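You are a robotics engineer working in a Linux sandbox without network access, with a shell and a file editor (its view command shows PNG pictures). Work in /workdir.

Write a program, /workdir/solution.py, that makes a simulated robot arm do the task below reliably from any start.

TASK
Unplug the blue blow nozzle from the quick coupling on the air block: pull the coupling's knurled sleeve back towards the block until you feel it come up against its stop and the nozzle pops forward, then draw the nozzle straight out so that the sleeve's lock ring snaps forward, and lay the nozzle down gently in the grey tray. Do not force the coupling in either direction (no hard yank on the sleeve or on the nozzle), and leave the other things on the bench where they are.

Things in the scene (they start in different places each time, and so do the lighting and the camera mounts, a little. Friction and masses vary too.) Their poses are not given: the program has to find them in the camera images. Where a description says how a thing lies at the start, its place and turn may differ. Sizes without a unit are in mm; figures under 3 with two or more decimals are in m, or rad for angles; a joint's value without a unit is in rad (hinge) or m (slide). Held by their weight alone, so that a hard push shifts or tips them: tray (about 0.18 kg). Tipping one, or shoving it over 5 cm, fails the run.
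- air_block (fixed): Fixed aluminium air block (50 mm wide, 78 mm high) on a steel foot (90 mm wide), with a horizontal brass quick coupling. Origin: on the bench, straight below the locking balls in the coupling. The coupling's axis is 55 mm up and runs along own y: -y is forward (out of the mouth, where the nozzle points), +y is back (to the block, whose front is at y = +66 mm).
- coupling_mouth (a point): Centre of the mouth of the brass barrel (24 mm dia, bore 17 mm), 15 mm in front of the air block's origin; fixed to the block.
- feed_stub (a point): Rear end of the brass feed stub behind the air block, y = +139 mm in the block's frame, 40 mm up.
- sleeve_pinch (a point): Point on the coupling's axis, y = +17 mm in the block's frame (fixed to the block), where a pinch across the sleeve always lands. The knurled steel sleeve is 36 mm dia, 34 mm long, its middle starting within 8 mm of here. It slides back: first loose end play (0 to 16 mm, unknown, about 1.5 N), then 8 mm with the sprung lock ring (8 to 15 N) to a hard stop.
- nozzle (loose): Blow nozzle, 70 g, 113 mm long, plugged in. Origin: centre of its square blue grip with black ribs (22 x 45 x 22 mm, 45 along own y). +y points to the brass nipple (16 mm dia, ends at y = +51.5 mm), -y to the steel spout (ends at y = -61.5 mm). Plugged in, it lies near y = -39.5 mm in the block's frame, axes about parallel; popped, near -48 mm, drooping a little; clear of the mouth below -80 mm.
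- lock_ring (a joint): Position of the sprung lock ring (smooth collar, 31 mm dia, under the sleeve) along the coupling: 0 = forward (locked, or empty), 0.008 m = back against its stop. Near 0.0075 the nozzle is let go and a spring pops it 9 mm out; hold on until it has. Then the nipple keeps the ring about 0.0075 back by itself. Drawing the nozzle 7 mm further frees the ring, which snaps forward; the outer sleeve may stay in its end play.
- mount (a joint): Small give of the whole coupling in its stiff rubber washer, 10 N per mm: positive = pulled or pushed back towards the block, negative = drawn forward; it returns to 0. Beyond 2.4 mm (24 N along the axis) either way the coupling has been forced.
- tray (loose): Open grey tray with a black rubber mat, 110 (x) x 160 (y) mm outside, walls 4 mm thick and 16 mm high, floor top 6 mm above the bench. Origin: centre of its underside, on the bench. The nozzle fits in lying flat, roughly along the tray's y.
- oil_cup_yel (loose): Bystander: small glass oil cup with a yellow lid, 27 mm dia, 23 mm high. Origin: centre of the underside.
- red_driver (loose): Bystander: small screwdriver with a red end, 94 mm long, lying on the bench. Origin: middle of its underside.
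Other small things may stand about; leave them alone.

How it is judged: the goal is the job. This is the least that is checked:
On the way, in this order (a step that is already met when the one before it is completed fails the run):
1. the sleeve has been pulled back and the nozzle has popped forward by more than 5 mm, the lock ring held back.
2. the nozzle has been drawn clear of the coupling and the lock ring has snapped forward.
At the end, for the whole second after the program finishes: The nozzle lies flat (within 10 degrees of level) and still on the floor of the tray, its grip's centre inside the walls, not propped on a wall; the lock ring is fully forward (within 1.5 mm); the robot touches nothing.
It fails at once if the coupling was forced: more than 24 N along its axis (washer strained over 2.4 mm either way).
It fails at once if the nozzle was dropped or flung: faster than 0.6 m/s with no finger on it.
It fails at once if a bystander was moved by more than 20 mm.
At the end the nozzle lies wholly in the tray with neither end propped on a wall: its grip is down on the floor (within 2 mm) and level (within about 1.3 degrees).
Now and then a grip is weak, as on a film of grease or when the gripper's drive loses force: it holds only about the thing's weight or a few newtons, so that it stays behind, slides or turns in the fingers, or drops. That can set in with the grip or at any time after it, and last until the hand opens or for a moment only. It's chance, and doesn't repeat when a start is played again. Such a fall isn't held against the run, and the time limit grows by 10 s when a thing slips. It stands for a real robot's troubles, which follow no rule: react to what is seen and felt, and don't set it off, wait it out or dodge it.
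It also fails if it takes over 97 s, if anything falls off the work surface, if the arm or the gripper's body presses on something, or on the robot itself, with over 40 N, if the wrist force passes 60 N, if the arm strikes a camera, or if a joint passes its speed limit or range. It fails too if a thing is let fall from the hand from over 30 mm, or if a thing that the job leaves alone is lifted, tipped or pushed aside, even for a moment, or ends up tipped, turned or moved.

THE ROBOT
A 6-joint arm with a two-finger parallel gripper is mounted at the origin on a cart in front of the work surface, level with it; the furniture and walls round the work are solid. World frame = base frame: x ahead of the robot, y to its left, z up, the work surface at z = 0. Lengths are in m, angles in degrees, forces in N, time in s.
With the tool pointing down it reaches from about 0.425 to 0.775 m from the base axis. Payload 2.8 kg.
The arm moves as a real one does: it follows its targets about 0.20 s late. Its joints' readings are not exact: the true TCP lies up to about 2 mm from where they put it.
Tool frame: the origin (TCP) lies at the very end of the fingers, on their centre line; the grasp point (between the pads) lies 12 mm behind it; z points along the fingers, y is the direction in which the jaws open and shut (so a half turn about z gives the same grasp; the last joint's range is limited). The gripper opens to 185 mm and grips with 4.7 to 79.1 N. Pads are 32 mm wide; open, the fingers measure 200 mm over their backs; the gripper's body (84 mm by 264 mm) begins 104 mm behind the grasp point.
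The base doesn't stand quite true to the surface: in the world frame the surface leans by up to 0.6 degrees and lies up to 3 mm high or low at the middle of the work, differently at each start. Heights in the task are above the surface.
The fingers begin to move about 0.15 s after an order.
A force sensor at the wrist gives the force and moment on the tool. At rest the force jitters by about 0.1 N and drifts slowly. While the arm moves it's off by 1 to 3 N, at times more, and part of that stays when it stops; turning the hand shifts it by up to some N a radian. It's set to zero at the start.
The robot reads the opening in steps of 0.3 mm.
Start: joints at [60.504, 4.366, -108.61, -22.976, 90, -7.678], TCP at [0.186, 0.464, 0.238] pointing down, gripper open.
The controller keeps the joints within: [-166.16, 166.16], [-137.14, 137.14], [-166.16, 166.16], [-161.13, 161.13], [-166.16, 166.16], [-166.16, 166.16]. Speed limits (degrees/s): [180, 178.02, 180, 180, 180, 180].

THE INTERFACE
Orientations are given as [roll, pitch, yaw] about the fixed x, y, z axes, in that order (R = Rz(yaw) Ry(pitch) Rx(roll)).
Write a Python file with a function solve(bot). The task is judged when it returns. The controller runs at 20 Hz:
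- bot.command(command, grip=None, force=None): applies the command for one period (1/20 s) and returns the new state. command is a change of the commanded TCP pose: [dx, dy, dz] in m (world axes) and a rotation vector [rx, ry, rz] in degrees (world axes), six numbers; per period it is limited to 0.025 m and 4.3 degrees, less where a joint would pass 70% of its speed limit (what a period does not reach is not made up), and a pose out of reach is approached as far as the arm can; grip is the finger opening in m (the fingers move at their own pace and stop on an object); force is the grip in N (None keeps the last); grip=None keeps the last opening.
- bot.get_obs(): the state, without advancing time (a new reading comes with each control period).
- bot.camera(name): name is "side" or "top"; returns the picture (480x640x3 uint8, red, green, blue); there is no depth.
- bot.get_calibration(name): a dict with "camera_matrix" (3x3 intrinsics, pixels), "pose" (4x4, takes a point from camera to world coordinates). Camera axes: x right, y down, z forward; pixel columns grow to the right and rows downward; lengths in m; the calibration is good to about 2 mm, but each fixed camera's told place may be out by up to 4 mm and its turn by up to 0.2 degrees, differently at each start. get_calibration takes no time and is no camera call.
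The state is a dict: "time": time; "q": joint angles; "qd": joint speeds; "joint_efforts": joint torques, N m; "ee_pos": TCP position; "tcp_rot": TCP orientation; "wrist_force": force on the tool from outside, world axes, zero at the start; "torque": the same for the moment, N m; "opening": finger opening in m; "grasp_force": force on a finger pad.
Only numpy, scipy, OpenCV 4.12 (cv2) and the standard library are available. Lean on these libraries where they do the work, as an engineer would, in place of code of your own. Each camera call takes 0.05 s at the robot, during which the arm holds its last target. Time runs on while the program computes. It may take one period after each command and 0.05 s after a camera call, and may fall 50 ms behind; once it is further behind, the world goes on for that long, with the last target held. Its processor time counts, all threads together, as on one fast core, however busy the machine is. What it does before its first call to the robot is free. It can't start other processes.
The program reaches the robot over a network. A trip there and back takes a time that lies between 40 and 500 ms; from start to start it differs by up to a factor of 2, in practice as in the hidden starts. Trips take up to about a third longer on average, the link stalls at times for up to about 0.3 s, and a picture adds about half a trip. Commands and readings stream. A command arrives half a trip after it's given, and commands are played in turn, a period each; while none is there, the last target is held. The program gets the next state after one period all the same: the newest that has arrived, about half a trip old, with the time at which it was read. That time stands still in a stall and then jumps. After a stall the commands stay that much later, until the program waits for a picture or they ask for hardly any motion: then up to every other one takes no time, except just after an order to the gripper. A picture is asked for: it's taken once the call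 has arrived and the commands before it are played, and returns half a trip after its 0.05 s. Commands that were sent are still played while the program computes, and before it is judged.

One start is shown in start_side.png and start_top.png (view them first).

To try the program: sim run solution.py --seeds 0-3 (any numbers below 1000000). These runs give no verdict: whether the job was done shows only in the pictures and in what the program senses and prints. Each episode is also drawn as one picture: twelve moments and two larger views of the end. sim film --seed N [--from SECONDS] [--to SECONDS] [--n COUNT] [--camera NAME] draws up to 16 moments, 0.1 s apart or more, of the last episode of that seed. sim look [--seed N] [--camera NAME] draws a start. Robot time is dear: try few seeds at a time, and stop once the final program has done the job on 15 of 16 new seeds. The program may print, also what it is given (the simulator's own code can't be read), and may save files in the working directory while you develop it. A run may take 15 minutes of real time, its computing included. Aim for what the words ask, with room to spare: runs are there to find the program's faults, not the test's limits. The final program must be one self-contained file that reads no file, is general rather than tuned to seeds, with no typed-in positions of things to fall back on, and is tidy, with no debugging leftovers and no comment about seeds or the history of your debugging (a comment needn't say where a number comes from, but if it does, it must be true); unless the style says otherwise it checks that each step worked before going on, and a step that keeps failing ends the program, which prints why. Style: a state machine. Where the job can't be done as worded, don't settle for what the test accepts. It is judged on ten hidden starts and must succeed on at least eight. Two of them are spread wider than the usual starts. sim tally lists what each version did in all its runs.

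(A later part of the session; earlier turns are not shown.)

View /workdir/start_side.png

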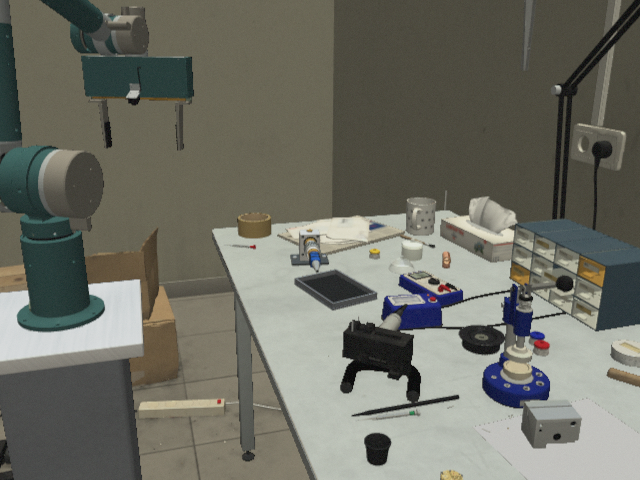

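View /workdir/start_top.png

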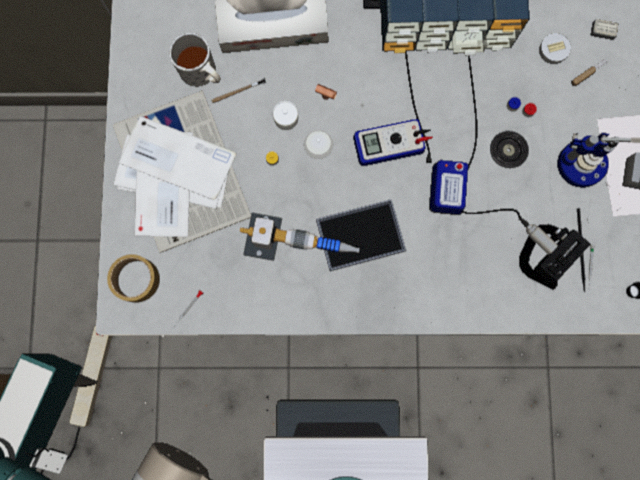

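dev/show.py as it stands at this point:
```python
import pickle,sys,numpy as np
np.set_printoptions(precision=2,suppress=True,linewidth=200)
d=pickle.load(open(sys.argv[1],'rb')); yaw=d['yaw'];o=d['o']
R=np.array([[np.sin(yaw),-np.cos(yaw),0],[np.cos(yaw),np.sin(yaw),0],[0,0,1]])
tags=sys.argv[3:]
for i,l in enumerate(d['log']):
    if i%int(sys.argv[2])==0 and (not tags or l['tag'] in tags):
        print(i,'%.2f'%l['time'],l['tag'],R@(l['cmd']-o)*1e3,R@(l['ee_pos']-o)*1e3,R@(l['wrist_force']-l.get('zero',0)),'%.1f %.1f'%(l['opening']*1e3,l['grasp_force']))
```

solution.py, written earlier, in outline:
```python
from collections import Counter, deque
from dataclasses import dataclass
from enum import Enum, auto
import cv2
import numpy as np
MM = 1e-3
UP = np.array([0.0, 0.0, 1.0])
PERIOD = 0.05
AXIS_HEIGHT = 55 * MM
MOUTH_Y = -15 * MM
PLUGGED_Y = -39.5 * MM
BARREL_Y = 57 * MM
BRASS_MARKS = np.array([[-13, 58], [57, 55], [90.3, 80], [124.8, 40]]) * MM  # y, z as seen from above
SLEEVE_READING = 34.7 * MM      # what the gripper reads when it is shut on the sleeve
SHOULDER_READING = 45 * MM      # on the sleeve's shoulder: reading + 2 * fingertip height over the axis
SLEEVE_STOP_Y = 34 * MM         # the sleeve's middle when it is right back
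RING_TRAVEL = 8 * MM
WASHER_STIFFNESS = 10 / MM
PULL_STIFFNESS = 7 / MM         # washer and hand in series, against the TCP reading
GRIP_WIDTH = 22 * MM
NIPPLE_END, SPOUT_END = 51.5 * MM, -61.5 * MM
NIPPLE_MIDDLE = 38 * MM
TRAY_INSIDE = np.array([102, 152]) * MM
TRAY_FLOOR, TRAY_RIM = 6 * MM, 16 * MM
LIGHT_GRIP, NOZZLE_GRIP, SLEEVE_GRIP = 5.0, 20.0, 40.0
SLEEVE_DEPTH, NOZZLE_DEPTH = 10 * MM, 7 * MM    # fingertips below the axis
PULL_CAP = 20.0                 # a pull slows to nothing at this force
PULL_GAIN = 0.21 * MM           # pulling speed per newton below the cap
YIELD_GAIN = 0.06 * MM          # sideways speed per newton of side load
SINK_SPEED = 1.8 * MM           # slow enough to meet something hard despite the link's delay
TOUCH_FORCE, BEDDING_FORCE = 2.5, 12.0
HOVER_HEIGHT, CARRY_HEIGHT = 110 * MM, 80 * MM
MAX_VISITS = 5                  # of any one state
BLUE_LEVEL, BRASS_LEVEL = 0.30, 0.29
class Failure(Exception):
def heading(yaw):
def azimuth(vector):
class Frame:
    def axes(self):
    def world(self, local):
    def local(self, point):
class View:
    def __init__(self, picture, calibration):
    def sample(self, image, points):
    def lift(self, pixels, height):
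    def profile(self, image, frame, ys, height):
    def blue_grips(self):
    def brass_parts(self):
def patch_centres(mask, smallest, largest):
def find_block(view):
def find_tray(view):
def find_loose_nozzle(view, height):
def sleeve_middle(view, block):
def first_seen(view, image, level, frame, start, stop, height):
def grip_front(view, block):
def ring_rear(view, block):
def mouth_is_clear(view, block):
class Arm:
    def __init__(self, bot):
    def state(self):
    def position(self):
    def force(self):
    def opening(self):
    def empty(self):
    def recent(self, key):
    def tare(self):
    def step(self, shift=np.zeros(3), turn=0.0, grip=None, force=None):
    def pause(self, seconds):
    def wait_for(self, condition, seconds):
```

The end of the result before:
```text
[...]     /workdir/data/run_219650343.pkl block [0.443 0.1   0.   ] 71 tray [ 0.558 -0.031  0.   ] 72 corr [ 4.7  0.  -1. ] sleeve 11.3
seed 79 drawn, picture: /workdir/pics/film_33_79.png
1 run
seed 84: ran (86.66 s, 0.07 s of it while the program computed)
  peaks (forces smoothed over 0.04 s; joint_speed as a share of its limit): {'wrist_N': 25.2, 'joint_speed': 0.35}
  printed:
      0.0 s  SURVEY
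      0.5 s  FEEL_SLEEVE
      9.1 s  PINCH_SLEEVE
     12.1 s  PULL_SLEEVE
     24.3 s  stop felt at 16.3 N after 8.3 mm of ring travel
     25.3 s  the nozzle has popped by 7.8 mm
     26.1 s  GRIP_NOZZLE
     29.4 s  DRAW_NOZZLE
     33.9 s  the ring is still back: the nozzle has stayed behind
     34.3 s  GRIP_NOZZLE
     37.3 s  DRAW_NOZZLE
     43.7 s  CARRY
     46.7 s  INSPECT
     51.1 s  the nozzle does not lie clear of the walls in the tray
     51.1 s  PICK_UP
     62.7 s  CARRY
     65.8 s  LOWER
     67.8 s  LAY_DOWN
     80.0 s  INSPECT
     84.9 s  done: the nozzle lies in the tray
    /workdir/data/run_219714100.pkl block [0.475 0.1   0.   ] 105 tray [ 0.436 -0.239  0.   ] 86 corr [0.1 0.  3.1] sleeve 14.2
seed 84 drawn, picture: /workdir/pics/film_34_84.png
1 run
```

```bash
cd /workdir; python3 - <<'E'
import pickle,numpy as np,itertools
for f in ('219714100','219650343'):
    d=pickle.load(open('data/run_%s.pkl'%f,'rb')); y=d['yaw']
    R=np.array([[np.sin(y),-np.cos(y),0],[np.cos(y),np.sin(y),0],[0,0,1]])
    for t,g in itertools.groupby(d['log'],lambda l:l['tag']):
        F=np.array([R@(l['wrist_force']-l['zero']) for l in g]); print(t,np.abs(F).max(0).round(1))
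    print()
E
python3 dev/show.py data/run_219714100.pkl 5 PULL_SLEEVE DRAW_NOZZLE | head -75
```

```text
SURVEY [0.1 0.  0. ]
FEEL_SLEEVE [2.5 2.9 3.7]
PINCH_SLEEVE [4.7 0.7 5.8]
PULL_SLEEVE [13.5 17.4 19.2]
GRIP_NOZZLE [ 2.9 16.2  1.5]
DRAW_NOZZLE [2.4 0.8 0.3]
GRIP_NOZZLE [2.3 1.  2.3]
DRAW_NOZZLE [3.6 4.3 6.4]
CARRY [1.9 2.  2.2]
INSPECT [2.2 1.9 1.5]
PICK_UP [2.2 1.8 1.2]
CARRY [1.1 1.5 1.9]
LOWER [1.6 1.7 1.3]
LAY_DOWN [2.  2.1 9.5]
INSPECT [2.8 2.1 1.7]

SURVEY [0.1 0.1 0.1]
FEEL_SLEEVE [11.   1.8  7. ]
PINCH_SLEEVE [3.1 0.6 4.5]
PULL_SLEEVE [ 3.3 17.3  6. ]
GRIP_NOZZLE [1.  2.1 2.5]
DRAW_NOZZLE [1.7 5.4 4.1]
CARRY [0.9 0.8 3.2]
LOWER [ 4.1  5.8 14.1]
LAY_DOWN [ 1.8  4.  14.1]
INSPECT [ 2.7  6.6 15.4]

235 12.21 PULL_SLEEVE [ 0.09 11.88 -6.89] [ 0.28 11.63 -6.27] [-2.96  0.26  5.32] 34.6 40.0
240 12.47 PULL_SLEEVE [ 0.05 12.93 -6.81] [ 0.3  11.66 -6.25] [-2.93  0.2   5.36] 34.6 40.0
245 12.72 PULL_SLEEVE [ 0.   13.98 -6.73] [ 0.28 11.82 -6.27] [-2.73 -1.46  5.04] 34.6 40.0
250 12.95 PULL_SLEEVE [-0.04 14.95 -6.66] [ 0.31 12.62 -6.27] [-3.37 -1.66  5.15] 34.6 40.0
255 13.22 PULL_SLEEVE [-0.1  15.91 -6.58] [ 0.35 13.74 -6.25] [-4.24 -1.64  5.8 ] 34.6 40.0
260 13.43 PULL_SLEEVE [-0.17 16.88 -6.49] [ 0.33 14.59 -6.29] [-4.79 -1.72  6.06] 34.6 40.0
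265 13.70 PULL_SLEEVE [-0.23 17.84 -6.39] [ 0.33 15.61 -6.29] [-3.83 -1.77  7.58] 34.6 40.0
270 13.97 PULL_SLEEVE [-0.3  18.8  -6.27] [ 0.34 16.65 -6.3 ] [-4.51 -1.77  8.14] 34.6 40.0
275 14.20 PULL_SLEEVE [-0.36 19.76 -6.15] [ 0.36 17.5  -6.3 ] [-4.89 -1.42  8.52] 34.6 40.0
280 14.47 PULL_SLEEVE [-0.42 20.73 -6.01] [ 0.31 18.58 -6.34] [-3.4  -1.58  9.33] 34.6 40.0
285 14.69 PULL_SLEEVE [-0.48 21.69 -5.87] [ 0.33 19.39 -6.34] [-3.95 -1.65  9.97] 34.6 40.0
290 14.97 PULL_SLEEVE [-0.54 22.65 -5.72] [ 0.34 20.43 -6.34] [-4.53 -1.49 10.23] 34.6 40.0
295 15.19 PULL_SLEEVE [-0.61 23.61 -5.56] [ 0.31 21.32 -6.35] [-3.07 -1.7  11.17] 34.6 40.0
300 15.42 PULL_SLEEVE [-0.65 24.57 -5.42] [ 0.33 22.17 -6.28] [-3.03 -1.71  7.32] 34.6 40.0
305 15.72 PULL_SLEEVE [-0.67 25.53 -5.35] [ 0.13 23.43 -6.1 ] [ 3.87 -2.73 -4.33] 34.6 40.0
310 15.93 PULL_SLEEVE [-0.55 26.36 -5.52] [ 0.02 23.76 -5.9 ] [  9.81  -5.59 -15.12] 34.6 40.0
315 16.18 PULL_SLEEVE [-0.39 27.07 -5.76] [ 0.   24.05 -5.89] [ 11.51  -7.6  -17.26] 34.6 40.0
320 16.46 PULL_SLEEVE [-0.21 27.68 -6.02] [-0.02 24.5  -5.89] [ 12.76  -8.97 -18.45] 34.6 40.0
325 16.71 PULL_SLEEVE [-0.01 28.24 -6.3 ] [-0.03 25.11 -5.89] [ 13.38  -9.35 -18.82] 34.6 40.0
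330 16.97 PULL_SLEEVE [ 0.19 28.79 -6.59] [-0.01 25.81 -5.87] [ 13.49  -9.74 -19.01] 34.6 40.0
335 17.21 PULL_SLEEVE [ 0.39 29.33 -6.87] [-0.03 26.45 -5.89] [ 13.1   -9.51 -18.98] 34.6 40.0
340 17.47 PULL_SLEEVE [ 0.58 29.89 -7.16] [-0.04 27.   -5.9 ] [ 12.93  -9.23 -18.84] 34.6 40.0
345 17.71 PULL_SLEEVE [ 0.78 30.45 -7.44] [-0.03 27.58 -5.9 ] [ 13.26  -9.42 -19.  ] 34.6 40.0
350 17.95 PULL_SLEEVE [ 0.97 31.   -7.68] [ 0.03 28.11 -6.  ] [ 11.66  -9.3  -12.48] 34.6 40.0
355 18.19 PULL_SLEEVE [ 1.13 31.56 -7.83] [ 0.07 28.38 -6.14] [ 8.64 -9.38 -6.88] 34.6 40.0
360 18.46 PULL_SLEEVE [ 1.24 32.11 -7.9 ] [ 0.14 28.78 -6.25] [ 5.23 -9.64 -1.64] 34.6 40.0
365 18.68 PULL_SLEEVE [ 1.3  32.66 -7.9 ] [ 0.2  29.12 -6.3 ] [ 3.3  -9.66  1.84] 34.6 40.0
370 18.98 PULL_SLEEVE [ 1.34 33.23 -7.85] [ 0.26 29.99 -6.34] [ 1.93 -7.78  4.51] 34.6 40.0
375 19.23 PULL_SLEEVE [ 1.37 33.86 -7.78] [ 0.23 30.43 -6.38] [ 1.63 -9.11  5.12] 34.6 40.0
380 19.46 PULL_SLEEVE [ 1.4  34.35 -7.71] [ 0.22 30.72 -6.37] [ 2.3  -9.87  4.51] 34.6 40.0
385 19.69 PULL_SLEEVE [ 1.44 34.58 -7.65] [ 0.22 31.01 -6.35] [  3.23 -10.63   3.49] 34.6 40.0
390 19.97 PULL_SLEEVE [ 1.49 34.8  -7.6 ] [ 0.19 31.34 -6.36] [  3.89 -11.57   2.73] 34.6 40.0
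395 20.23 PULL_SLEEVE [ 1.56 35.03 -7.56] [ 0.2  31.52 -6.34] [  4.31 -12.07   2.46] 34.6 40.0
400 20.47 PULL_SLEEVE [ 1.62 35.25 -7.53] [ 0.17 31.61 -6.37] [  4.9  -12.39   2.14] 34.6 40.0
405 20.72 PULL_SLEEVE [ 1.7  35.48 -7.5 ] [ 0.19 31.76 -6.35] [  4.98 -12.44   1.81] 34.6 40.0
410 20.97 PULL_SLEEVE [ 1.76 35.7  -7.48] [ 0.23 31.9  -6.33] [  3.44 -12.83   0.69] 34.6 40.0
415 21.20 PULL_SLEEVE [ 1.81 35.93 -7.47] [ 0.21 32.02 -6.35] [  3.76 -13.14   0.46] 34.6 40.0
420 21.46 PULL_SLEEVE [ 1.87 36.15 -7.47] [ 0.22 32.21 -6.33] [  3.93 -13.31   0.05] 34.6 40.0
425 21.71 PULL_SLEEVE [ 1.92 36.38 -7.47] [ 0.27 32.32 -6.31] [  2.46 -13.51  -1.05] 34.6 40.0
430 21.95 PULL_SLEEVE [ 1.96 36.6  -7.49] [ 0.26 32.5  -6.3 ] [  2.68 -13.63  -1.19] 34.6 40.0
435 22.19 PULL_SLEEVE [ 2.   36.83 -7.51] [ 0.25 32.68 -6.31] [  2.76 -13.63  -1.31] 34.6 40.0
440 22.46 PULL_SLEEVE [ 2.05 37.05 -7.53] [ 0.25 32.85 -6.31] [  2.9  -13.89  -1.27] 34.6 40.0
445 22.70 PULL_SLEEVE [ 2.09 37.28 -7.55] [ 0.25 33.03 -6.31] [  3.14 -14.16  -1.6 ] 34.6 40.0
450 22.97 PULL_SLEEVE [ 2.11 37.5  -7.56] [ 0.32 33.13 -6.38] [ -0.01 -14.13   1.47] 34.6 40.0
455 23.22 PULL_SLEEVE [ 2.11 37.73 -7.53] [ 0.33 33.29 -6.38] [  0.36 -14.56   1.27] 34.6 40.0
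460 23.47 PULL_SLEEVE [ 2.12 37.95 -7.52] [ 0.31 33.35 -6.37] [  0.74 -15.16   0.65] 34.6 40.0
465 23.66 PULL_SLEEVE [ 2.13 38.18 -7.51] [ 0.31 33.41 -6.38] [  1.06 -15.47   0.13] 34.6 40.0
470 23.93 PULL_SLEEVE [ 2.15 38.4  -7.52] [ 0.32 33.48 -6.33] [  1.63 -15.96  -0.45] 34.6 40.0
475 24.20 PULL_SLEEVE [ 2.17 38.61 -7.53] [ 0.34 33.54 -6.39] [  0.32 -16.11   0.42] 34.6 40.0
480 24.44 PULL_SLEEVE [ 2.17 38.65 -7.53] [ 0.35 33.61 -6.39] [  0.86 -16.65   0.79] 34.6 40.0
485 25.30 PULL_SLEEVE [ 2.17 38.65 -7.53] [ 0.34 33.67 -6.4 ] [ -0.13 -17.29  -0.7 ] 34.6 40.0
490 25.61 PULL_SLEEVE [ 0.97 35.4  -6.79] [ 0.36 33.68 -6.38] [ -0.18 -17.32  -0.88] 34.6 40.0
495 25.85 PULL_SLEEVE [ 0.89 35.16 -6.74] [ 0.36 33.7  -6.38] [  0.06 -17.31  -0.84] 34.6 40.0
500 26.09 PULL_SLEEVE [ 0.89 35.16 -6.74] [ 0.36 33.68 -6.38] [ -0.92 -17.3   -0.34] 34.6 40.0
570 29.60 DRAW_NOZZLE [  0.09 -48.33  -3.94] [  0.24 -47.05  -3.33] [-1.76 -0.11  0.05] 22.2 3.2
575 29.86 DRAW_NOZZLE [  0.06 -49.38  -3.94] [  0.22 -47.07  -3.35] [-1.68 -0.15  0.11] 22.2 3.2
580 30.10 DRAW_NOZZLE [  0.04 -50.43  -3.94] [  0.18 -47.44  -3.33] [-1.57  0.14 -0.17] 22.2 3.2
585 30.30 DRAW_NOZZLE [  0.01 -51.46  -3.94] [  0.22 -48.31  -3.37] [-1.68  0.14 -0.04] 22.2 3.2
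590 30.58 DRAW_NOZZLE [ -0.01 -52.5   -3.94] [  0.35 -49.56  -3.27] [-1.99  0.38  0.  ] 22.2 3.2
595 30.82 DRAW_NOZZLE [ -0.04 -53.52  -3.95] [  0.45 -50.6   -3.1 ] [-2.12  0.43 -0.19] 22.2 3.2
600 31.09 DRAW_NOZZLE [ -0.08 -54.55  -3.95] [  0.53 -51.72  -2.95] [-2.37  0.47 -0.19] 22.2 3.2
605 31.34 DRAW_NOZZLE [ -0.1  -55.58  -3.95] [  0.37 -52.7   -3.24] [-1.7   0.42  0.01] 22.2 3.2
610 31.60 DRAW_NOZZLE [ -0.13 -56.61  -3.95] [  0.34 -53.73  -3.17] [-1.43  0.23 -0.31] 22.2 3.2
615 31.84 DRAW_NOZZLE [ -0.15 -57.64  -3.95] [  0.31 -54.7   -3.16] [-1.44  0.38 -0.09] 22.2 3.2
620 32.09 DRAW_NOZZLE [ -0.16 -58.71  -3.96] [  0.27 -55.89  -3.14] [-1.03  0.66  0.01] 22.2 3.2
625 32.31 DRAW_NOZZLE [ -0.16 -62.21  -3.96] [  0.24 -56.77  -3.15] [-0.95  0.61 -0.13] 22.2 3.2
630 32.58 DRAW_NOZZLE [ -0.16 -66.57  -3.96] [  0.21 -58.01  -3.16] [-1.02  0.45 -0.29] 22.2 3.2
635 32.85 DRAW_NOZZLE [ -0.16 -68.99  -3.96] [  0.2  -60.82  -3.18] [-0.67  0.38 -0.18] 22.2 3.2
640 33.10 DRAW_NOZZLE [ -0.16 -69.07  -3.96] [  0.24 -64.94  -3.14] [-0.77  0.21  0.11] 22.2 3.2
645 33.94 DRAW_NOZZLE [ -0.16 -69.07  -3.96] [  0.18 -68.73  -3.19] [-0.17  0.47 -0.13] 21.8 3.2
650 34.17 DRAW_NOZZLE [ -0.16 -69.07  -3.96] [  0.19 -68.73  -3.18] [-0.4   0.37 -0.07] 21.8 3.2
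715 37.42 DRAW_NOZZLE [  0.1  -48.12  -3.91] [  0.26 -46.96  -3.28] [-1.42 -0.97  2.24] 21.8 20.0
720 37.68 DRAW_NOZZLE [  0.08 -49.17  -3.88] [  0.25 -46.97  -3.29] [-1.45 -0.9   2.18] 21.8 20.0
725 37.93 DRAW_NOZZLE [  0.06 -50.21  -3.85] [  0.22 -47.27  -3.27] [-0.83  1.34  2.04] 21.8 19.9
730 38.22 DRAW_NOZZLE [  0.06 -51.11  -3.82] [  0.14 -47.91  -3.26] [0.67 3.41 1.42] 21.8 19.9
Exception ignored on flushing sys.stdout:
BrokenPipeError: [Errno 32] Broken pipe
```

```bash
cd /workdir; python3 - <<'E'
import re
s=open('solution.py').read()
print('longest line',max(map(len,s.splitlines())),'lines',len(s.splitlines()))
for n in set(re.findall(r'\b[A-Z][A-Z_]{2,}\b',s))|set(re.findall(r'def (\w+)',s)):
    if len(re.findall(r'\b'+n+r'\b',s,re.I))<2: print('once:',n)
E
sed -n '14,50p;325,640p' solution.py
```

```bash
cd /workdir; md5sum solution.py; sim run solution.py --seeds 200-207 | grep -v -E "  [A-Z_]+$|printed:"
```

```text
longest line 115 lines 700
once: RETR_LIST
once: MORPH_CLOSE
once: solve
once: TCP
once: INTER_LINEAR
once: MORPH_OPEN
once: CHAIN_APPROX_SIMPLE
once: CC_STAT_AREA
MM = 1e-3
UP = np.array([0.0, 0.0, 1.0])
PERIOD = 0.05

# Air block. Places along the coupling are y in the block's frame.
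AXIS_HEIGHT = 55 * MM
MOUTH_Y = -15 * MM
PLUGGED_Y = -39.5 * MM
BARREL_Y = 57 * MM
BRASS_MARKS = np.array([[-13, 58], [57, 55], [90.3, 80], [124.8, 40]]) * MM  # y, z as seen from above
SLEEVE_READING = 34.7 * MM      # what the gripper reads when it is shut on the sleeve
SHOULDER_READING = 45 * MM      # on the sleeve's shoulder: reading + 2 * fingertip height over the axis
SLEEVE_STOP_Y = 34 * MM         # the sleeve's middle when it is right back
RING_TRAVEL = 8 * MM
WASHER_STIFFNESS = 10 / MM
PULL_STIFFNESS = 7 / MM         # washer and hand in series, against the TCP reading

# Nozzle (y from the centre of its grip) and tray.
GRIP_WIDTH = 22 * MM
NIPPLE_END, SPOUT_END = 51.5 * MM, -61.5 * MM
NIPPLE_MIDDLE = 38 * MM
TRAY_INSIDE = np.array([102, 152]) * MM
TRAY_FLOOR, TRAY_RIM = 6 * MM, 16 * MM

# Handling.
LIGHT_GRIP, NOZZLE_GRIP, SLEEVE_GRIP = 5.0, 20.0, 40.0
SLEEVE_DEPTH, NOZZLE_DEPTH = 10 * MM, 7 * MM    # fingertips below the axis
PULL_CAP = 20.0                 # a pull slows to nothing at this force
PULL_GAIN = 0.21 * MM           # pulling speed per newton below the cap
YIELD_GAIN = 0.06 * MM          # sideways speed per newton of side load
SINK_SPEED = 1.8 * MM           # slow enough to meet something hard despite the link's delay
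TOUCH_FORCE, BEDDING_FORCE = 2.5, 12.0
HOVER_HEIGHT, CARRY_HEIGHT = 110 * MM, 80 * MM
MAX_VISITS = 5                  # of any one state

BLUE_LEVEL, BRASS_LEVEL = 0.30, 0.29

        speed = np.clip(PULL_GAIN * (PULL_CAP - max(load, 0.0)), 0.0, top_speed)
        self.creep(speed * direction + YIELD_GAIN * (self.force + load * direction))

    def sink(self, lowest, until):
        """Creep down until the condition holds, and stay there. False if it does not, down to `lowest`."""
        while self.target[2] > lowest and not until():
            self.creep(-SINK_SPEED * UP)
        if not until() and not self.wait_for(until, 0.8):
            return False
        self.step((self.position[2] - self.target[2]) * UP)
        return True

    def shut(self, force):
        """Shut the fingers and wait until they are reported to have stopped."""
        self.tare()
        before = self.opening
        self.step(grip=0.0, force=force)
        self.wait_for(lambda: self.opening < before - MM and np.ptp(self.recent("opening")) < 0.4 * MM, 2.5)

    def open(self, width):
        self.step(grip=width)
        self.pause(0.4)

    def look(self, camera="top"):
        """Take a picture and bring the readings up to date."""
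        picture = self.bot.camera(camera)
        self.step()
        return View(picture, self.bot.get_calibration(camera))


# ---------------------------------------------------------------- the job

class State(Enum):
    SURVEY = auto()
    FEEL_SLEEVE = auto()
    PINCH_SLEEVE = auto()
    PULL_SLEEVE = auto()
    GRIP_NOZZLE = auto()
    DRAW_NOZZLE = auto()
    CARRY = auto()
    LOWER = auto()
    LAY_DOWN = auto()
    INSPECT = auto()
    PICK_UP = auto()
    DONE = auto()


class Job:
    """One method for each state; each does its step, checks it and returns the next state."""

    def __init__(self, bot):
        self.arm = Arm(bot)
        self.block = self.tray = self.loose = None      # frames as the top camera sees them
        self.correction = np.zeros(3)                   # from a seen place to where the hand finds it
        self.gauged = False                             # the correction has been measured
        self.sleeve_y = self.nozzle_y = None
        self.locked_front = self.locked_ring = None     # edges as seen with the nozzle plugged in
        self.nipple_turn = 0.0                          # heading of the held nozzle less the hand's
        self.askew = False                              # the held nozzle may have turned in the fingers
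        self.aside = np.radians(25)                     # how far the arm swings out of the view

    def run(self):
        state, visits = State.SURVEY, Counter()
        while state is not State.DONE:
            visits[state] += 1
            if visits[state] > MAX_VISITS:
                raise Failure(f"{state.name} was tried {MAX_VISITS} times without getting the job done")
            self.say(state.name)
            state = getattr(self, state.name.lower())()
        self.say("done: the nozzle lies in the tray")

    def say(self, text):
        print(f"{self.arm.state['time']:5.1f} s  {text}")

    @property
    def coupling(self):
        """The frame on the coupling's axis, as the hand finds it."""
        return Frame(self.block.origin + self.correction + AXIS_HEIGHT * UP, self.block.yaw)

    def above_bench(self, height):
        return self.correction[2] + height

    def hover_over(self, point, yaw, opening):
        height = self.above_bench(HOVER_HEIGHT)
        self.arm.step(grip=opening)
        self.arm.rise(height)
        self.arm.swing(np.append(point[:2], height), yaw)

    def work_at(self, spot, opening):
        """Come over this spot on the coupling, unless the open fingers straddle the coupling already."""
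        if self.arm.target[2] > self.above_bench(AXIS_HEIGHT + 30 * MM):
            self.hover_over(spot, self.block.yaw, opening)

    def let_go(self, width):
        """Open the fingers, first taking back the lead that the load has put on the arm's target."""
        self.arm.move(self.arm.target + 0.7 * (self.arm.position - self.arm.target))
        self.arm.open(width)

    def grip_y(self, view):
        """The y of the nozzle in the coupling, or nan if it is not seen there."""
        return PLUGGED_Y + grip_front(view, self.block) - self.locked_front

    def ring_back(self, view):
        """How far the lock ring is back, or nan if it is not seen."""
        return ring_rear(view, self.block) - self.locked_ring

    def take_grip(self):
        """Shut on the nozzle. True if the fingers stop at the width of its grip; else they open again."""
        self.arm.shut(NOZZLE_GRIP)
        if abs(self.arm.opening - GRIP_WIDTH) < 3 * MM:
            return True
        self.say(f"not on the nozzle's grip (opening {self.arm.opening / MM:.1f} mm)")
        self.arm.open(50 * MM)
        return False

    def nozzle_lost(self):
        if self.arm.empty:
            self.say("the nozzle has slipped out of the fingers")
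        return self.arm.empty

    def nozzle_is_at_axis_height(self):
        """Tell a nozzle in the coupling from one lying below it, with the side camera."""
        side = self.arm.look("side")
        ys = self.nozzle_y + np.linspace(-15, 15, 16) * MM
        blue = cv2.dilate(side.blue, np.ones((5, 5)))
        return side.profile(blue, self.block, ys, AXIS_HEIGHT + 5 * MM).mean() > 0.28

    def survey(self):
        """Find the block, its sleeve and the tray, and note how the locked coupling looks."""
        view = self.arm.look()
        self.block, self.tray = find_block(view), find_tray(view)
        if self.block is None or self.tray is None:
            self.say(f"the {'block' if self.block is None else 'tray'} is not seen")
            return State.SURVEY
        self.sleeve_y = sleeve_middle(view, self.block)
        self.locked_front, self.locked_ring = grip_front(view, self.block), ring_rear(view, self.block)
        if np.isnan([self.locked_front, self.locked_ring]).any():
            self.say("the edges of the grip and the lock ring are not seen")
            return State.SURVEY
        return State.FEEL_SLEEVE

    def pinch_lightly(self, height):
        """Pinch the sleeve with the fingertips this high over its axis. Returns the hand's place there."""
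        spot = self.coupling.world([0.0, self.sleeve_y, height])
        self.work_at(spot, 65 * MM)
        self.arm.move(spot)
        self.arm.settle()
        self.arm.shut(LIGHT_GRIP)
        return self.coupling.local(self.arm.position)

    def feel_sleeve(self):
        """Find the coupling's true side offset and height from where the fingers stop on the sleeve."""
        arm, across = self.arm, self.coupling.axes[0]
        place = self.pinch_lightly(-SLEEVE_DEPTH)
        gap, push = arm.opening - SLEEVE_READING, arm.force @ across
        arm.open(65 * MM)
        if not -2 * MM < gap < 28 * MM:
            self.say(f"the pinch is {gap / MM:+.1f} mm off the sleeve's width")
            return State.INSPECT
        self.correction += (place[0] + np.sign(push) * max(gap, 0.0) / 2 + push * 0.05 * MM) * across
        for _ in range(3):
            place = self.pinch_lightly(10.5 * MM)
            reading = arm.opening
            arm.open(50 * MM)
            self.correction[2] += place[2] - min((SHOULDER_READING - reading) / 2, 18 * MM)
            if 10 * MM < reading < SLEEVE_READING - MM:
                self.gauged = True
                return State.PINCH_SLEEVE
        raise Failure("the sleeve's shoulder is not felt")

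    def pinch_sleeve(self):
        """Pinch lightly to check that the hand is centred, then grip the sleeve firmly."""
        arm = self.arm
        spot = self.coupling.world([0.0, self.sleeve_y - 3 * MM, -SLEEVE_DEPTH])
        self.work_at(spot, 52 * MM)
        arm.run_in(spot, heading(self.block.yaw))
        arm.settle()
        arm.shut(LIGHT_GRIP)
        if abs(arm.opening - SLEEVE_READING) > 1.5 * MM:
            self.say(f"not centred on the sleeve (opening {arm.opening / MM:.1f} mm)")
            arm.open(65 * MM)
            return State.FEEL_SLEEVE
        arm.step(force=SLEEVE_GRIP)
        arm.pause(0.3)
        return State.PULL_SLEEVE

    def pull_to_stop(self):
        """Pull the sleeve back. True once its stop is felt: a steep rise in load after the ring's travel."""
        arm, back = self.arm, heading(self.block.yaw)
        start, deadline = arm.position, arm.state["time"] + 25.0
        farthest = SLEEVE_STOP_Y - self.sleeve_y + 5 * MM
        travels, loads = [], []
        ring_start, ring = None, 0.0
        while arm.state["time"] < deadline:
            arm.pull(back, top_speed=0.9 * MM if ring > RING_TRAVEL - 1.7 * MM else np.inf)
            travel, load = (arm.position - start) @ back, -arm.force @ back
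            travels.append(travel)
            loads.append(load)
            slid = travel - load / PULL_STIFFNESS
            if ring_start is None and load > 5.0:
                ring_start = slid
            ring = 0.0 if ring_start is None else slid - ring_start
            rise = load - loads[np.argmax(np.array(travels) > travel - 0.5 * MM)]
            if (ring > RING_TRAVEL - 0.7 * MM and rise > 2.2) or load > PULL_CAP - 1.0:
                self.say(f"stop felt at {load:.1f} N after {ring / MM:.1f} mm of ring travel")
                return True
            if travel > farthest - (RING_TRAVEL if ring_start is None else 0.0) or load < max(loads) - 5.0:
                self.say("the fingers slip on the sleeve")
                return False
        self.say("the sleeve does not get to its stop")
        return False

    def pull_sleeve(self):
        """Hold the sleeve against its stop until the nozzle is seen to have popped."""
        popped = False
        if self.pull_to_stop():
            for _ in range(2):
                self.arm.pause(0.4)
                give = -self.arm.force @ heading(self.block.yaw) / WASHER_STIFFNESS
                self.nozzle_y = self.grip_y(self.arm.look()) - give
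                popped = self.nozzle_y < PLUGGED_Y - 5 * MM
                if popped:
                    self.say(f"the nozzle has popped by {(PLUGGED_Y - self.nozzle_y) / MM:.1f} mm")
                    break
            else:
                self.say("the nozzle is not seen to have popped")
        self.let_go(52 * MM)
        return State.GRIP_NOZZLE if popped else State.INSPECT

    def grip_nozzle(self):
        """Take the popped nozzle by its blue grip."""
        arm = self.arm
        spot = self.coupling.world([0.0, self.nozzle_y, -NOZZLE_DEPTH])
        self.work_at(spot, 52 * MM)
        arm.run_in(spot, -heading(self.block.yaw))
        arm.settle()
        if not self.take_grip():
            return State.INSPECT
        self.nipple_turn = self.block.yaw - arm.yaw
        return State.DRAW_NOZZLE

    def draw_nozzle(self):
        """Draw by feel until the ring is freed, see that it has snapped, and draw on until clear."""
        arm, forward = self.arm, -heading(self.block.yaw)
        start, deadline = arm.position, arm.state["time"] + 12.0
        while (arm.position - start) @ forward < 8 * MM:
            arm.pull(forward)
            if -arm.force @ forward > 14.0 or arm.state["time"] > deadline:
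                self.say("the nozzle does not come")
                self.let_go(52 * MM)
                return State.INSPECT
        arm.move(arm.target + (22 * MM - (arm.target - start) @ forward) * forward, speed=0.012)
        arm.pause(0.3)
        if self.ring_back(arm.look()) > RING_TRAVEL / 2:
            self.say("the ring is still back: the nozzle has stayed behind")
            arm.open(52 * MM)
            return State.GRIP_NOZZLE
        for further in (18 * MM, 14 * MM, 14 * MM):
            arm.move(arm.target + further * forward, speed=0.025)
            arm.pause(0.3)
            view = arm.look()
            if self.nozzle_lost():
                return State.INSPECT
            if mouth_is_clear(view, self.block):
                return State.CARRY
            if arm.opening < GRIP_WIDTH - 3 * MM:
                self.say("the fingers have slid off the nozzle's grip")
                arm.open(52 * MM)
                return State.INSPECT
        raise Failure("the nozzle does not come clear of the coupling")

    def carry(self):
        """Bring the nozzle over the middle of the tray, allowing for how it sits in the fingers."""
        arm = self.arm
        height = self.above_bench(CARRY_HEIGHT)
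        middle = np.append((self.tray.origin + self.correction)[:2], height)
        arm.rise(height)
        arm.swing(middle, self.tray.yaw, speed=0.11)
        arm.pause(0.3)
        view = arm.look()
        if self.nozzle_lost():
            return State.INSPECT
        held = Frame(middle - self.correction, arm.yaw + self.nipple_turn)
        nipple_end = first_seen(view, view.brass, BRASS_LEVEL, held, 80 * MM, 20 * MM, NOZZLE_DEPTH)
        self.askew = not 40 * MM < nipple_end < 78 * MM
        if self.askew:
            self.say("the nozzle is not seen to sit level in the fingers")
            nipple_end = NIPPLE_END
        arm.move(middle - (nipple_end - (NIPPLE_END - SPOUT_END) / 2) * heading(held.yaw))
        return State.LOWER

    def lower(self):
        """Come down as far as is safe even if the nozzle drops on the way and lies under the fingers."""
        arm = self.arm
        end = np.append(arm.target[:2], self.above_bench(TRAY_FLOOR + GRIP_WIDTH + 3 * MM))
        if self.askew:
            # An arc round its lower end rolls a hanging nozzle on to its side instead of standing it up.
            radius, sweep = 60 * MM, np.radians(70)
            to_nipple = heading(arm.yaw + self.nipple_turn)

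            def path(share):
                return end + radius * ((np.sin(sweep) - np.sin(share * sweep)) * to_nipple
                                       + (np.cos(share * sweep) - np.cos(sweep)) * UP)

            arm.move(np.append(path(0.0)[:2], arm.target[2]))
            arm.move(path(0.0))
            arm.follow(path, arm.yaw, 3.0)
        else:
            arm.move(end, speed=0.04)
        arm.pause(0.6)
        arm.wait_for(arm.at_rest, 2.0)
        return State.INSPECT if self.nozzle_lost() else State.LAY_DOWN

    def lay_down(self):
        """Feel for the tray's floor, bed the nozzle down in a light grip and let go."""
        arm, floor = self.arm, self.above_bench(TRAY_FLOOR)
```

```text
1093a9e7f543815575b4aa99b99dfb39  solution.py
seed 200: ran (59.87 s)
  peaks (forces smoothed over 0.04 s; joint_speed as a share of its limit): {'wrist_N': 17.62, 'joint_speed': 0.21}
     26.0 s  stop felt at 16.6 N after 8.1 mm of ring travel
     27.1 s  the nozzle has popped by 7.5 mm
     58.1 s  done: the nozzle lies in the tray
seed 201: ran (55.96 s)
  peaks (forces smoothed over 0.04 s; joint_speed as a share of its limit): {'wrist_N': 17.35, 'joint_speed': 0.27}
     22.7 s  stop felt at 16.3 N after 8.2 mm of ring travel
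     23.7 s  the nozzle has popped by 8.1 mm
     54.4 s  done: the nozzle lies in the tray
seed 202: ran (60.02 s)
  peaks (forces smoothed over 0.04 s; joint_speed as a share of its limit): {'wrist_N': 25.19, 'joint_speed': 0.31}
     25.0 s  stop felt at 16.4 N after 8.2 mm of ring travel
     26.1 s  the nozzle has popped by 7.5 mm
     58.4 s  done: the nozzle lies in the tray
seed 203: ran (56.98 s)
  peaks (forces smoothed over 0.04 s; joint_speed as a share of its limit): {'wrist_N': 17.3, 'joint_speed': 0.26}
     22.9 s  stop felt at 16.4 N after 8.1 mm of ring travel
     24.0 s  the nozzle has popped by 8.0 mm
     55.3 s  done: the nozzle lies in the tray
seed 204: ran (54.9 s)
  peaks (forces smoothed over 0.04 s; joint_speed as a share of its limit): {'wrist_N': 17.83, 'joint_speed': 0.23}
     20.6 s  stop felt at 16.7 N after 8.2 mm of ring travel
     21.6 s  the nozzle has popped by 7.8 mm
     53.3 s  done: the nozzle lies in the tray
seed 205: ran (63.58 s)
  peaks (forces smoothed over 0.04 s; joint_speed as a share of its limit): {'wrist_N': 17.54, 'joint_speed': 0.21}
     26.4 s  stop felt at 16.4 N after 8.2 mm of ring travel
     27.5 s  the nozzle has popped by 8.1 mm
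     61.8 s  done: the nozzle lies in the tray
seed 206: ran (57.77 s)
  peaks (forces smoothed over 0.04 s; joint_speed as a share of its limit): {'wrist_N': 17.03, 'joint_speed': 0.21}
     23.9 s  stop felt at 16.3 N after 8.2 mm of ring travel
     24.9 s  the nozzle has popped by 8.0 mm
     56.1 s  done: the nozzle lies in the tray
seed 207: ran (60.18 s)
  peaks (forces smoothed over 0.04 s; joint_speed as a share of its limit): {'wrist_N': 17.49, 'joint_speed': 0.3}
     22.9 s  stop felt at 16.4 N after 8.1 mm of ring travel
     24.1 s  the nozzle has popped by 8.1 mm
     58.4 s  done: the nozzle lies in the tray
seed 200 drawn, picture: /workdir/pics/film_42_200.png
seed 201 drawn, picture: /workdir/pics/film_42_201.png
seed 202 drawn, picture: /workdir/pics/film_42_202.png
seed 203 drawn, picture: /workdir/pics/film_42_203.png
seed 204 drawn, picture: /workdir/pics/film_42_204.png
seed 205 drawn, picture: /workdir/pics/film_42_205.png
seed 206 drawn, picture: /workdir/pics/film_42_206.png
seed 207 drawn, picture: /workdir/pics/film_42_207.png
8 run
```

```bash
cd /workdir; sim run solution.py --seeds 208-215 | grep -v -E "  [A-Z_]+$|printed:"; md5sum solution.py; sim tally | tail -30
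python3 - <<'E'
import cv2,glob,numpy as np
t=[]
for s in range(200,216):
    im=cv2.imread(glob.glob('pics/film_*_%d.png'%s)[-1])[675:,:600]
    c=cv2.resize(im[100:330,130:520],None,fx=1.25,fy=1.25,interpolation=cv2.INTER_CUBIC); cv2.putText(c,str(s),(5,20),0,.7,(0,0,255),2); t.append(c)
cv2.imwrite('dev/z.png',np.vstack([np.hstack(t[i:i+4]) for i in range(0,16,4)]))
E
```

View /workdir/dev/z.png

```text
seed 208: ran (58.48 s)
  peaks (forces smoothed over 0.04 s; joint_speed as a share of its limit): {'wrist_N': 17.12, 'joint_speed': 0.26}
     24.4 s  stop felt at 16.1 N after 8.1 mm of ring travel
     25.3 s  the nozzle has popped by 8.3 mm
     56.8 s  done: the nozzle lies in the tray
seed 209: ran (59.44 s)
  peaks (forces smoothed over 0.04 s; joint_speed as a share of its limit): {'wrist_N': 17.19, 'joint_speed': 0.2}
     25.2 s  stop felt at 16.0 N after 8.1 mm of ring travel
     26.4 s  the nozzle has popped by 8.0 mm
     57.7 s  done: the nozzle lies in the tray
seed 210: ran (55.18 s)
  peaks (forces smoothed over 0.04 s; joint_speed as a share of its limit): {'wrist_N': 17.12, 'joint_speed': 0.29}
     22.1 s  stop felt at 16.6 N after 8.1 mm of ring travel
     23.0 s  the nozzle has popped by 8.3 mm
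     53.6 s  done: the nozzle lies in the tray
seed 211: ran (59.15 s)
  peaks (forces smoothed over 0.04 s; joint_speed as a share of its limit): {'wrist_N': 19.43, 'joint_speed': 0.26}
     25.0 s  stop felt at 16.2 N after 8.0 mm of ring travel
     26.0 s  the nozzle has popped by 7.7 mm
     57.5 s  done: the nozzle lies in the tray
seed 212: ran (59.46 s)
  peaks (forces smoothed over 0.04 s; joint_speed as a share of its limit): {'wrist_N': 26.28, 'joint_speed': 0.33}
     24.6 s  stop felt at 16.6 N after 8.2 mm of ring travel
     25.6 s  the nozzle has popped by 8.1 mm
     57.8 s  done: the nozzle lies in the tray
seed 213: ran (58.82 s)
  peaks (forces smoothed over 0.04 s; joint_speed as a share of its limit): {'wrist_N': 17.35, 'joint_speed': 0.26}
     23.9 s  stop felt at 16.5 N after 8.1 mm of ring travel
     24.9 s  the nozzle has popped by 8.1 mm
     57.2 s  done: the nozzle lies in the tray
seed 214: ran (58.53 s)
  peaks (forces smoothed over 0.04 s; joint_speed as a share of its limit): {'wrist_N': 20.18, 'joint_speed': 0.29}
     24.2 s  stop felt at 16.3 N after 8.1 mm of ring travel
     25.2 s  the nozzle has popped by 7.2 mm
     56.9 s  done: the nozzle lies in the tray
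seed 215: ran (56.2 s)
  peaks (forces smoothed over 0.04 s; joint_speed as a share of its limit): {'wrist_N': 17.52, 'joint_speed': 0.35}
     21.0 s  stop felt at 16.7 N after 8.0 mm of ring travel
     22.0 s  the nozzle has popped by 7.8 mm
     54.6 s  done: the nozzle lies in the tray
seed 208 drawn, picture: /workdir/pics/film_50_208.png
seed 209 drawn, picture: /workdir/pics/film_50_209.png
seed 210 drawn, picture: /workdir/pics/film_50_210.png
seed 211 drawn, picture: /workdir/pics/film_50_211.png
seed 212 drawn, picture: /workdir/pics/film_50_212.png
seed 213 drawn, picture: /workdir/pics/film_50_213.png
seed 214 drawn, picture: /workdir/pics/film_50_214.png
seed 215 drawn, picture: /workdir/pics/film_50_215.png
8 run
1093a9e7f543815575b4aa99b99dfb39  solution.py
versions 1-1: 3 runs
version 2, dev/exp1.py: 1 runs, on seeds 0; peak wrist force 19 N, highest fall 0 mm, largest shift of a thing to be left alone 0 mm
version 3, dev/exp1.py: 1 runs, on seeds 0; peak wrist force 23 N, highest fall 0 mm, largest shift of a thing to be left alone 0 mm
version 4, dev/logged.py: 10 runs, on seeds 0-7,9,28; peak wrist force 32 N, highest fall 0 mm, largest shift of a thing to be left alone 0 mm
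version 5, dev/exp2.py: 2 runs, on seeds 13,28; peak wrist force 15 N, highest fall 0 mm, largest shift of a thing to be left alone 0 mm
version 6, dev/fault_sleeve.py: 1 runs, on seeds 10; peak wrist force 12 N, highest fall 0 mm, largest shift of a thing to be left alone 0 mm
version 7, dev/fault_bench.py: 1 runs, on seeds 15; peak wrist force 18 N, highest fall 4 mm, largest shift of a thing to be left alone 0 mm
version 8, dev/fault_wall.py: 2 runs, on seeds 12,84; peak wrist force 25 N, highest fall 3 mm, largest shift of a thing to be left alone 0 mm
version 9, dev/fault_askew.py: 1 runs, on seeds 20; peak wrist force 17 N, highest fall 0 mm, largest shift of a thing to be left alone 0 mm
version 10, solution.py: 8 runs, on seeds 100-107; peak wrist force 19 N, highest fall 0 mm, largest shift of a thing to be left alone 0 mm
version 11, dev/fault_drop.py: 2 runs, on seeds 71; peak wrist force 60 N, highest fall 8 mm, largest shift of a thing to be left alone 0 mm
version 12, dev/fault_askew.py: 2 runs, on seeds 79; peak wrist force 19 N, highest fall 2 mm, largest shift of a thing to be left alone 0 mm
version 13, solution.py as it stands: 16 runs, on seeds 200-215; peak wrist force 26 N, highest fall 0 mm, largest shift of a thing to be left alone 0 mm
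```

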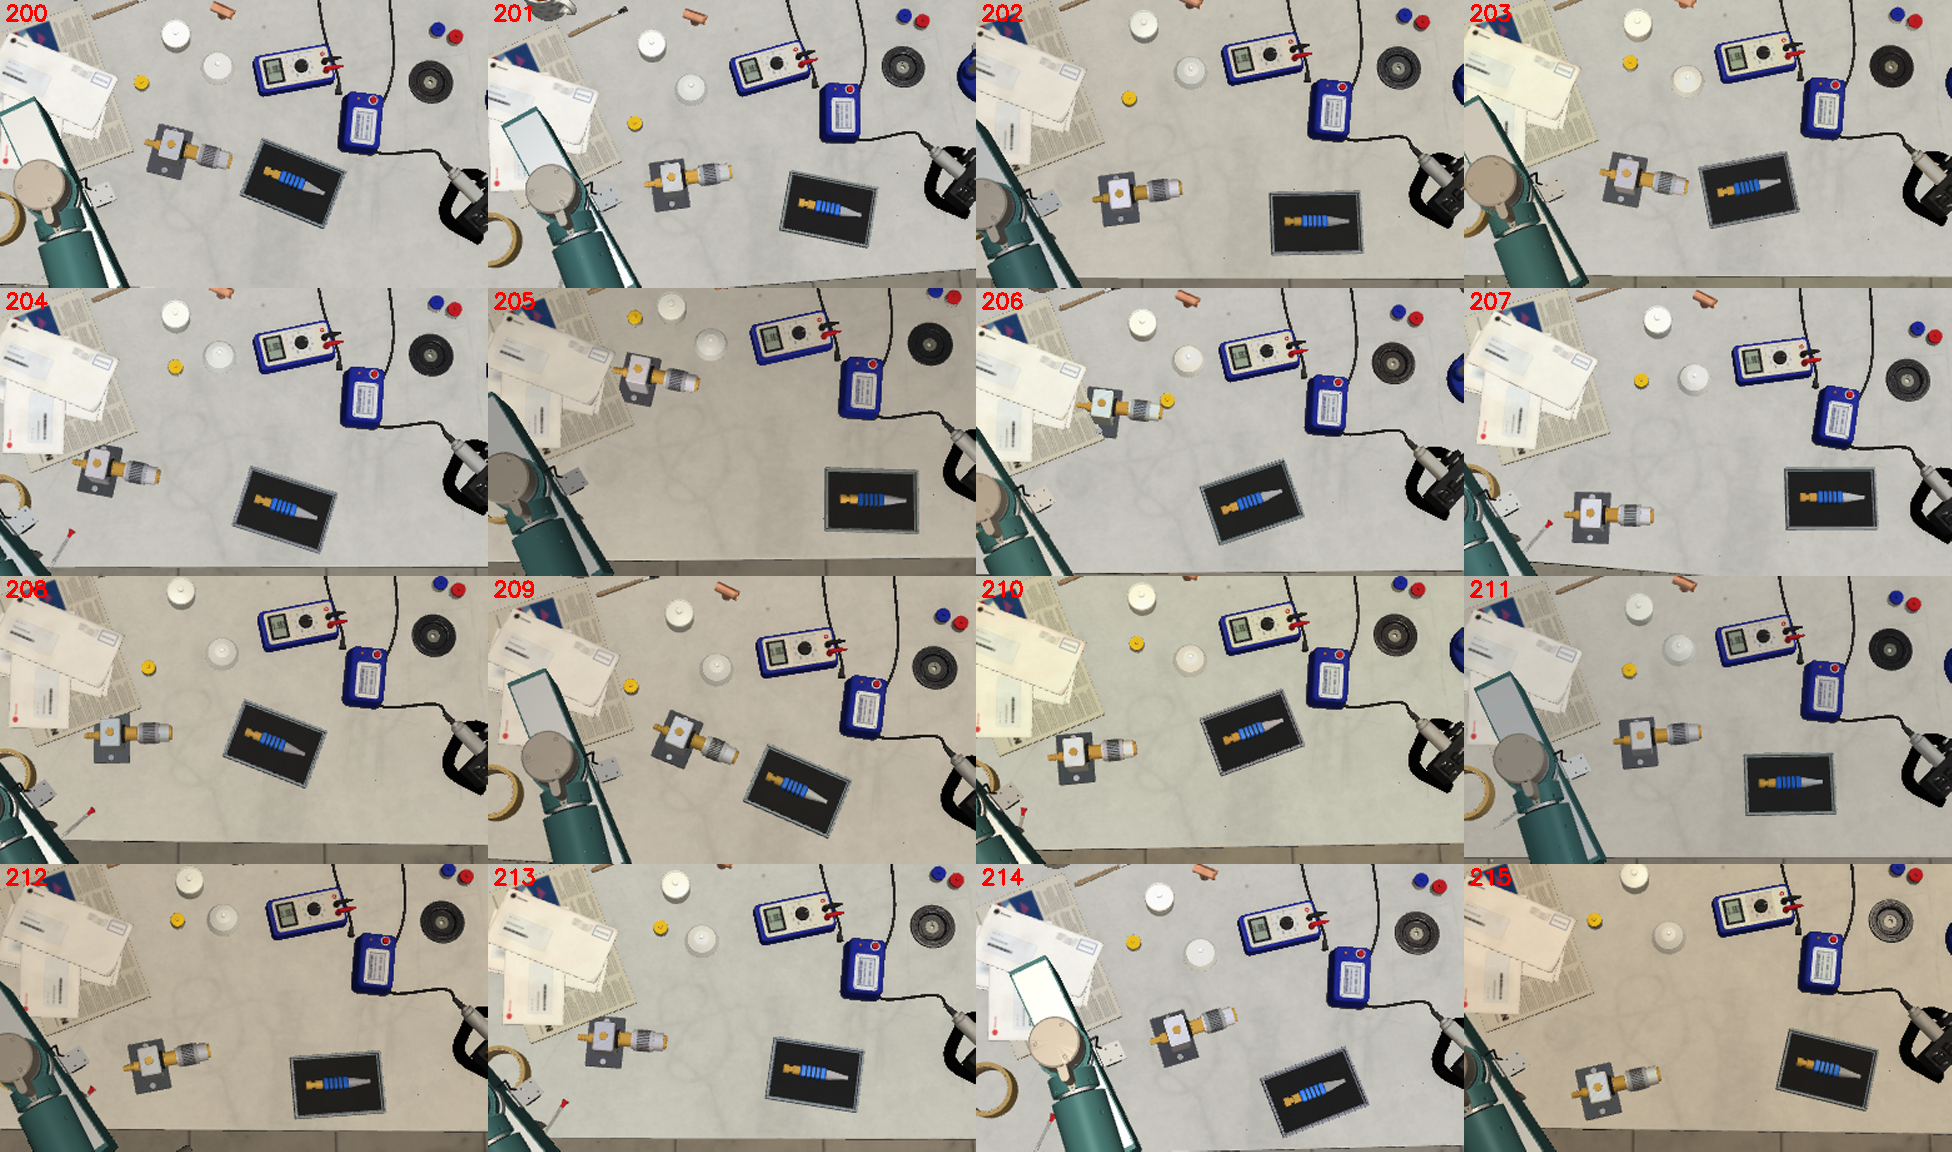

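```bash
cd /workdir; sim look --seed 206 --camera top; python3 - <<'E'
import sys;sys.path.insert(0,'.')
from solution import *
import pickle,glob
cal=pickle.load(open(sorted(glob.glob('data/cap*'))[0],'rb'))['top_cal']
fs=sorted(glob.glob('pics/look_*.png'),key=lambda f:int(f[10:-4]))[4:]
out=[];lid=[];br=[]
for f in fs:
    im=cv2.imread(f)[...,::-1]; v=View(im,cal); b=find_block(v)
    c=patch_centres((v.brass>.85).astype(np.uint8),60,200)
    c=[p for p in c if abs(b.local(v.lift(p,.06))[0])>.006 or abs(b.local(v.lift(p,.06))[1]-.057)>.02]
    c=[p for p in c if 130<p[1]<300]
    if not c: out.append((np.nan,np.nan)); continue
    out.append(b.local(v.lift(c[0],.06))[:2]*1e3); lid.append(v.brass[int(c[0][1])+1,int(c[0][0])+2]); br.append(v.profile(v.brass,b,np.array([.055,.058]),.067).mean())
out=np.array(out); print('not found',np.isnan(out[:,0]).sum()); print(out[np.argsort(np.abs(out[:,0]))[:8]].round(0)); print(np.percentile(lid,[0,50,100]),np.percentile(br,[0,50,100]))
E
```

```text
picture: /workdir/pics/look_105.png
not found 39
[[ 86.  68.]
 [ 86. 113.]
 [ 94.  32.]
 [100. 100.]
 [101.  83.]
 [107. 197.]
 [110.  93.]
 [111.  93.]]
[0.71255445 0.87726802 1.01522064] [0.4463639  0.62525842 0.72338688]
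```

```bash
cd /workdir; python3 - <<'E'
import sys;sys.path.insert(0,'.')
from solution import *
import pickle,glob
cal=pickle.load(open(sorted(glob.glob('data/cap*'))[0],'rb'))['top_cal']
fs=sorted(glob.glob('pics/look_*.png'),key=lambda f:int(f[10:-4]))[4:]
out=[]
for f in fs:
    im=cv2.imread(f)[...,::-1]; v=View(im,cal); b=find_block(v)
    m=((v.brass>.5)&(im[...,2]<.27*im[...,0])&(im[...,1]>.65*im[...,0])).astype(np.uint8)
    c=[p for p in patch_centres(m,25,200) if 125<p[1]<300 and 200<p[0]<400]
    L=[b.local(v.lift(p,.06))[:2]*1e3 for p in c]; L=[l for l in L if not(abs(l[0])<6 and l[1]>40)]
    out.append(L[0] if L else (np.nan,np.nan))
out=np.array(out); print('not found',np.nonzero(np.isnan(out[:,0]))[0]); i=np.argsort(np.abs(out[:,0]))[:8]; print(i,out[i].round(0))
E
```

View /workdir/pics/look_105.png

```text
not found [  6  10  13  15  17  19  21  25  34  35  36  38  41  42  49  54  58  59
  60  63  68  69  70  71  72  79  81  83  85  86  90  93  97  98 100]
[65 77 82 23  2 52 67 18] [[ 85.  69.]
 [ 86. 113.]
 [ 93.  32.]
 [100.  92.]
 [101.  82.]
 [101.  99.]
 [105. 197.]
 [110.  92.]]
```

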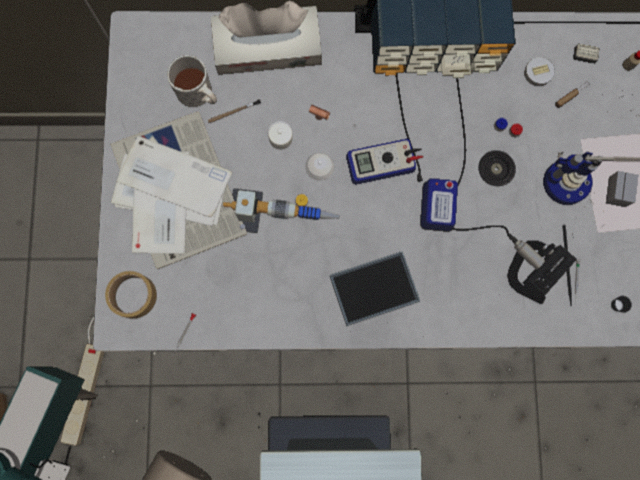

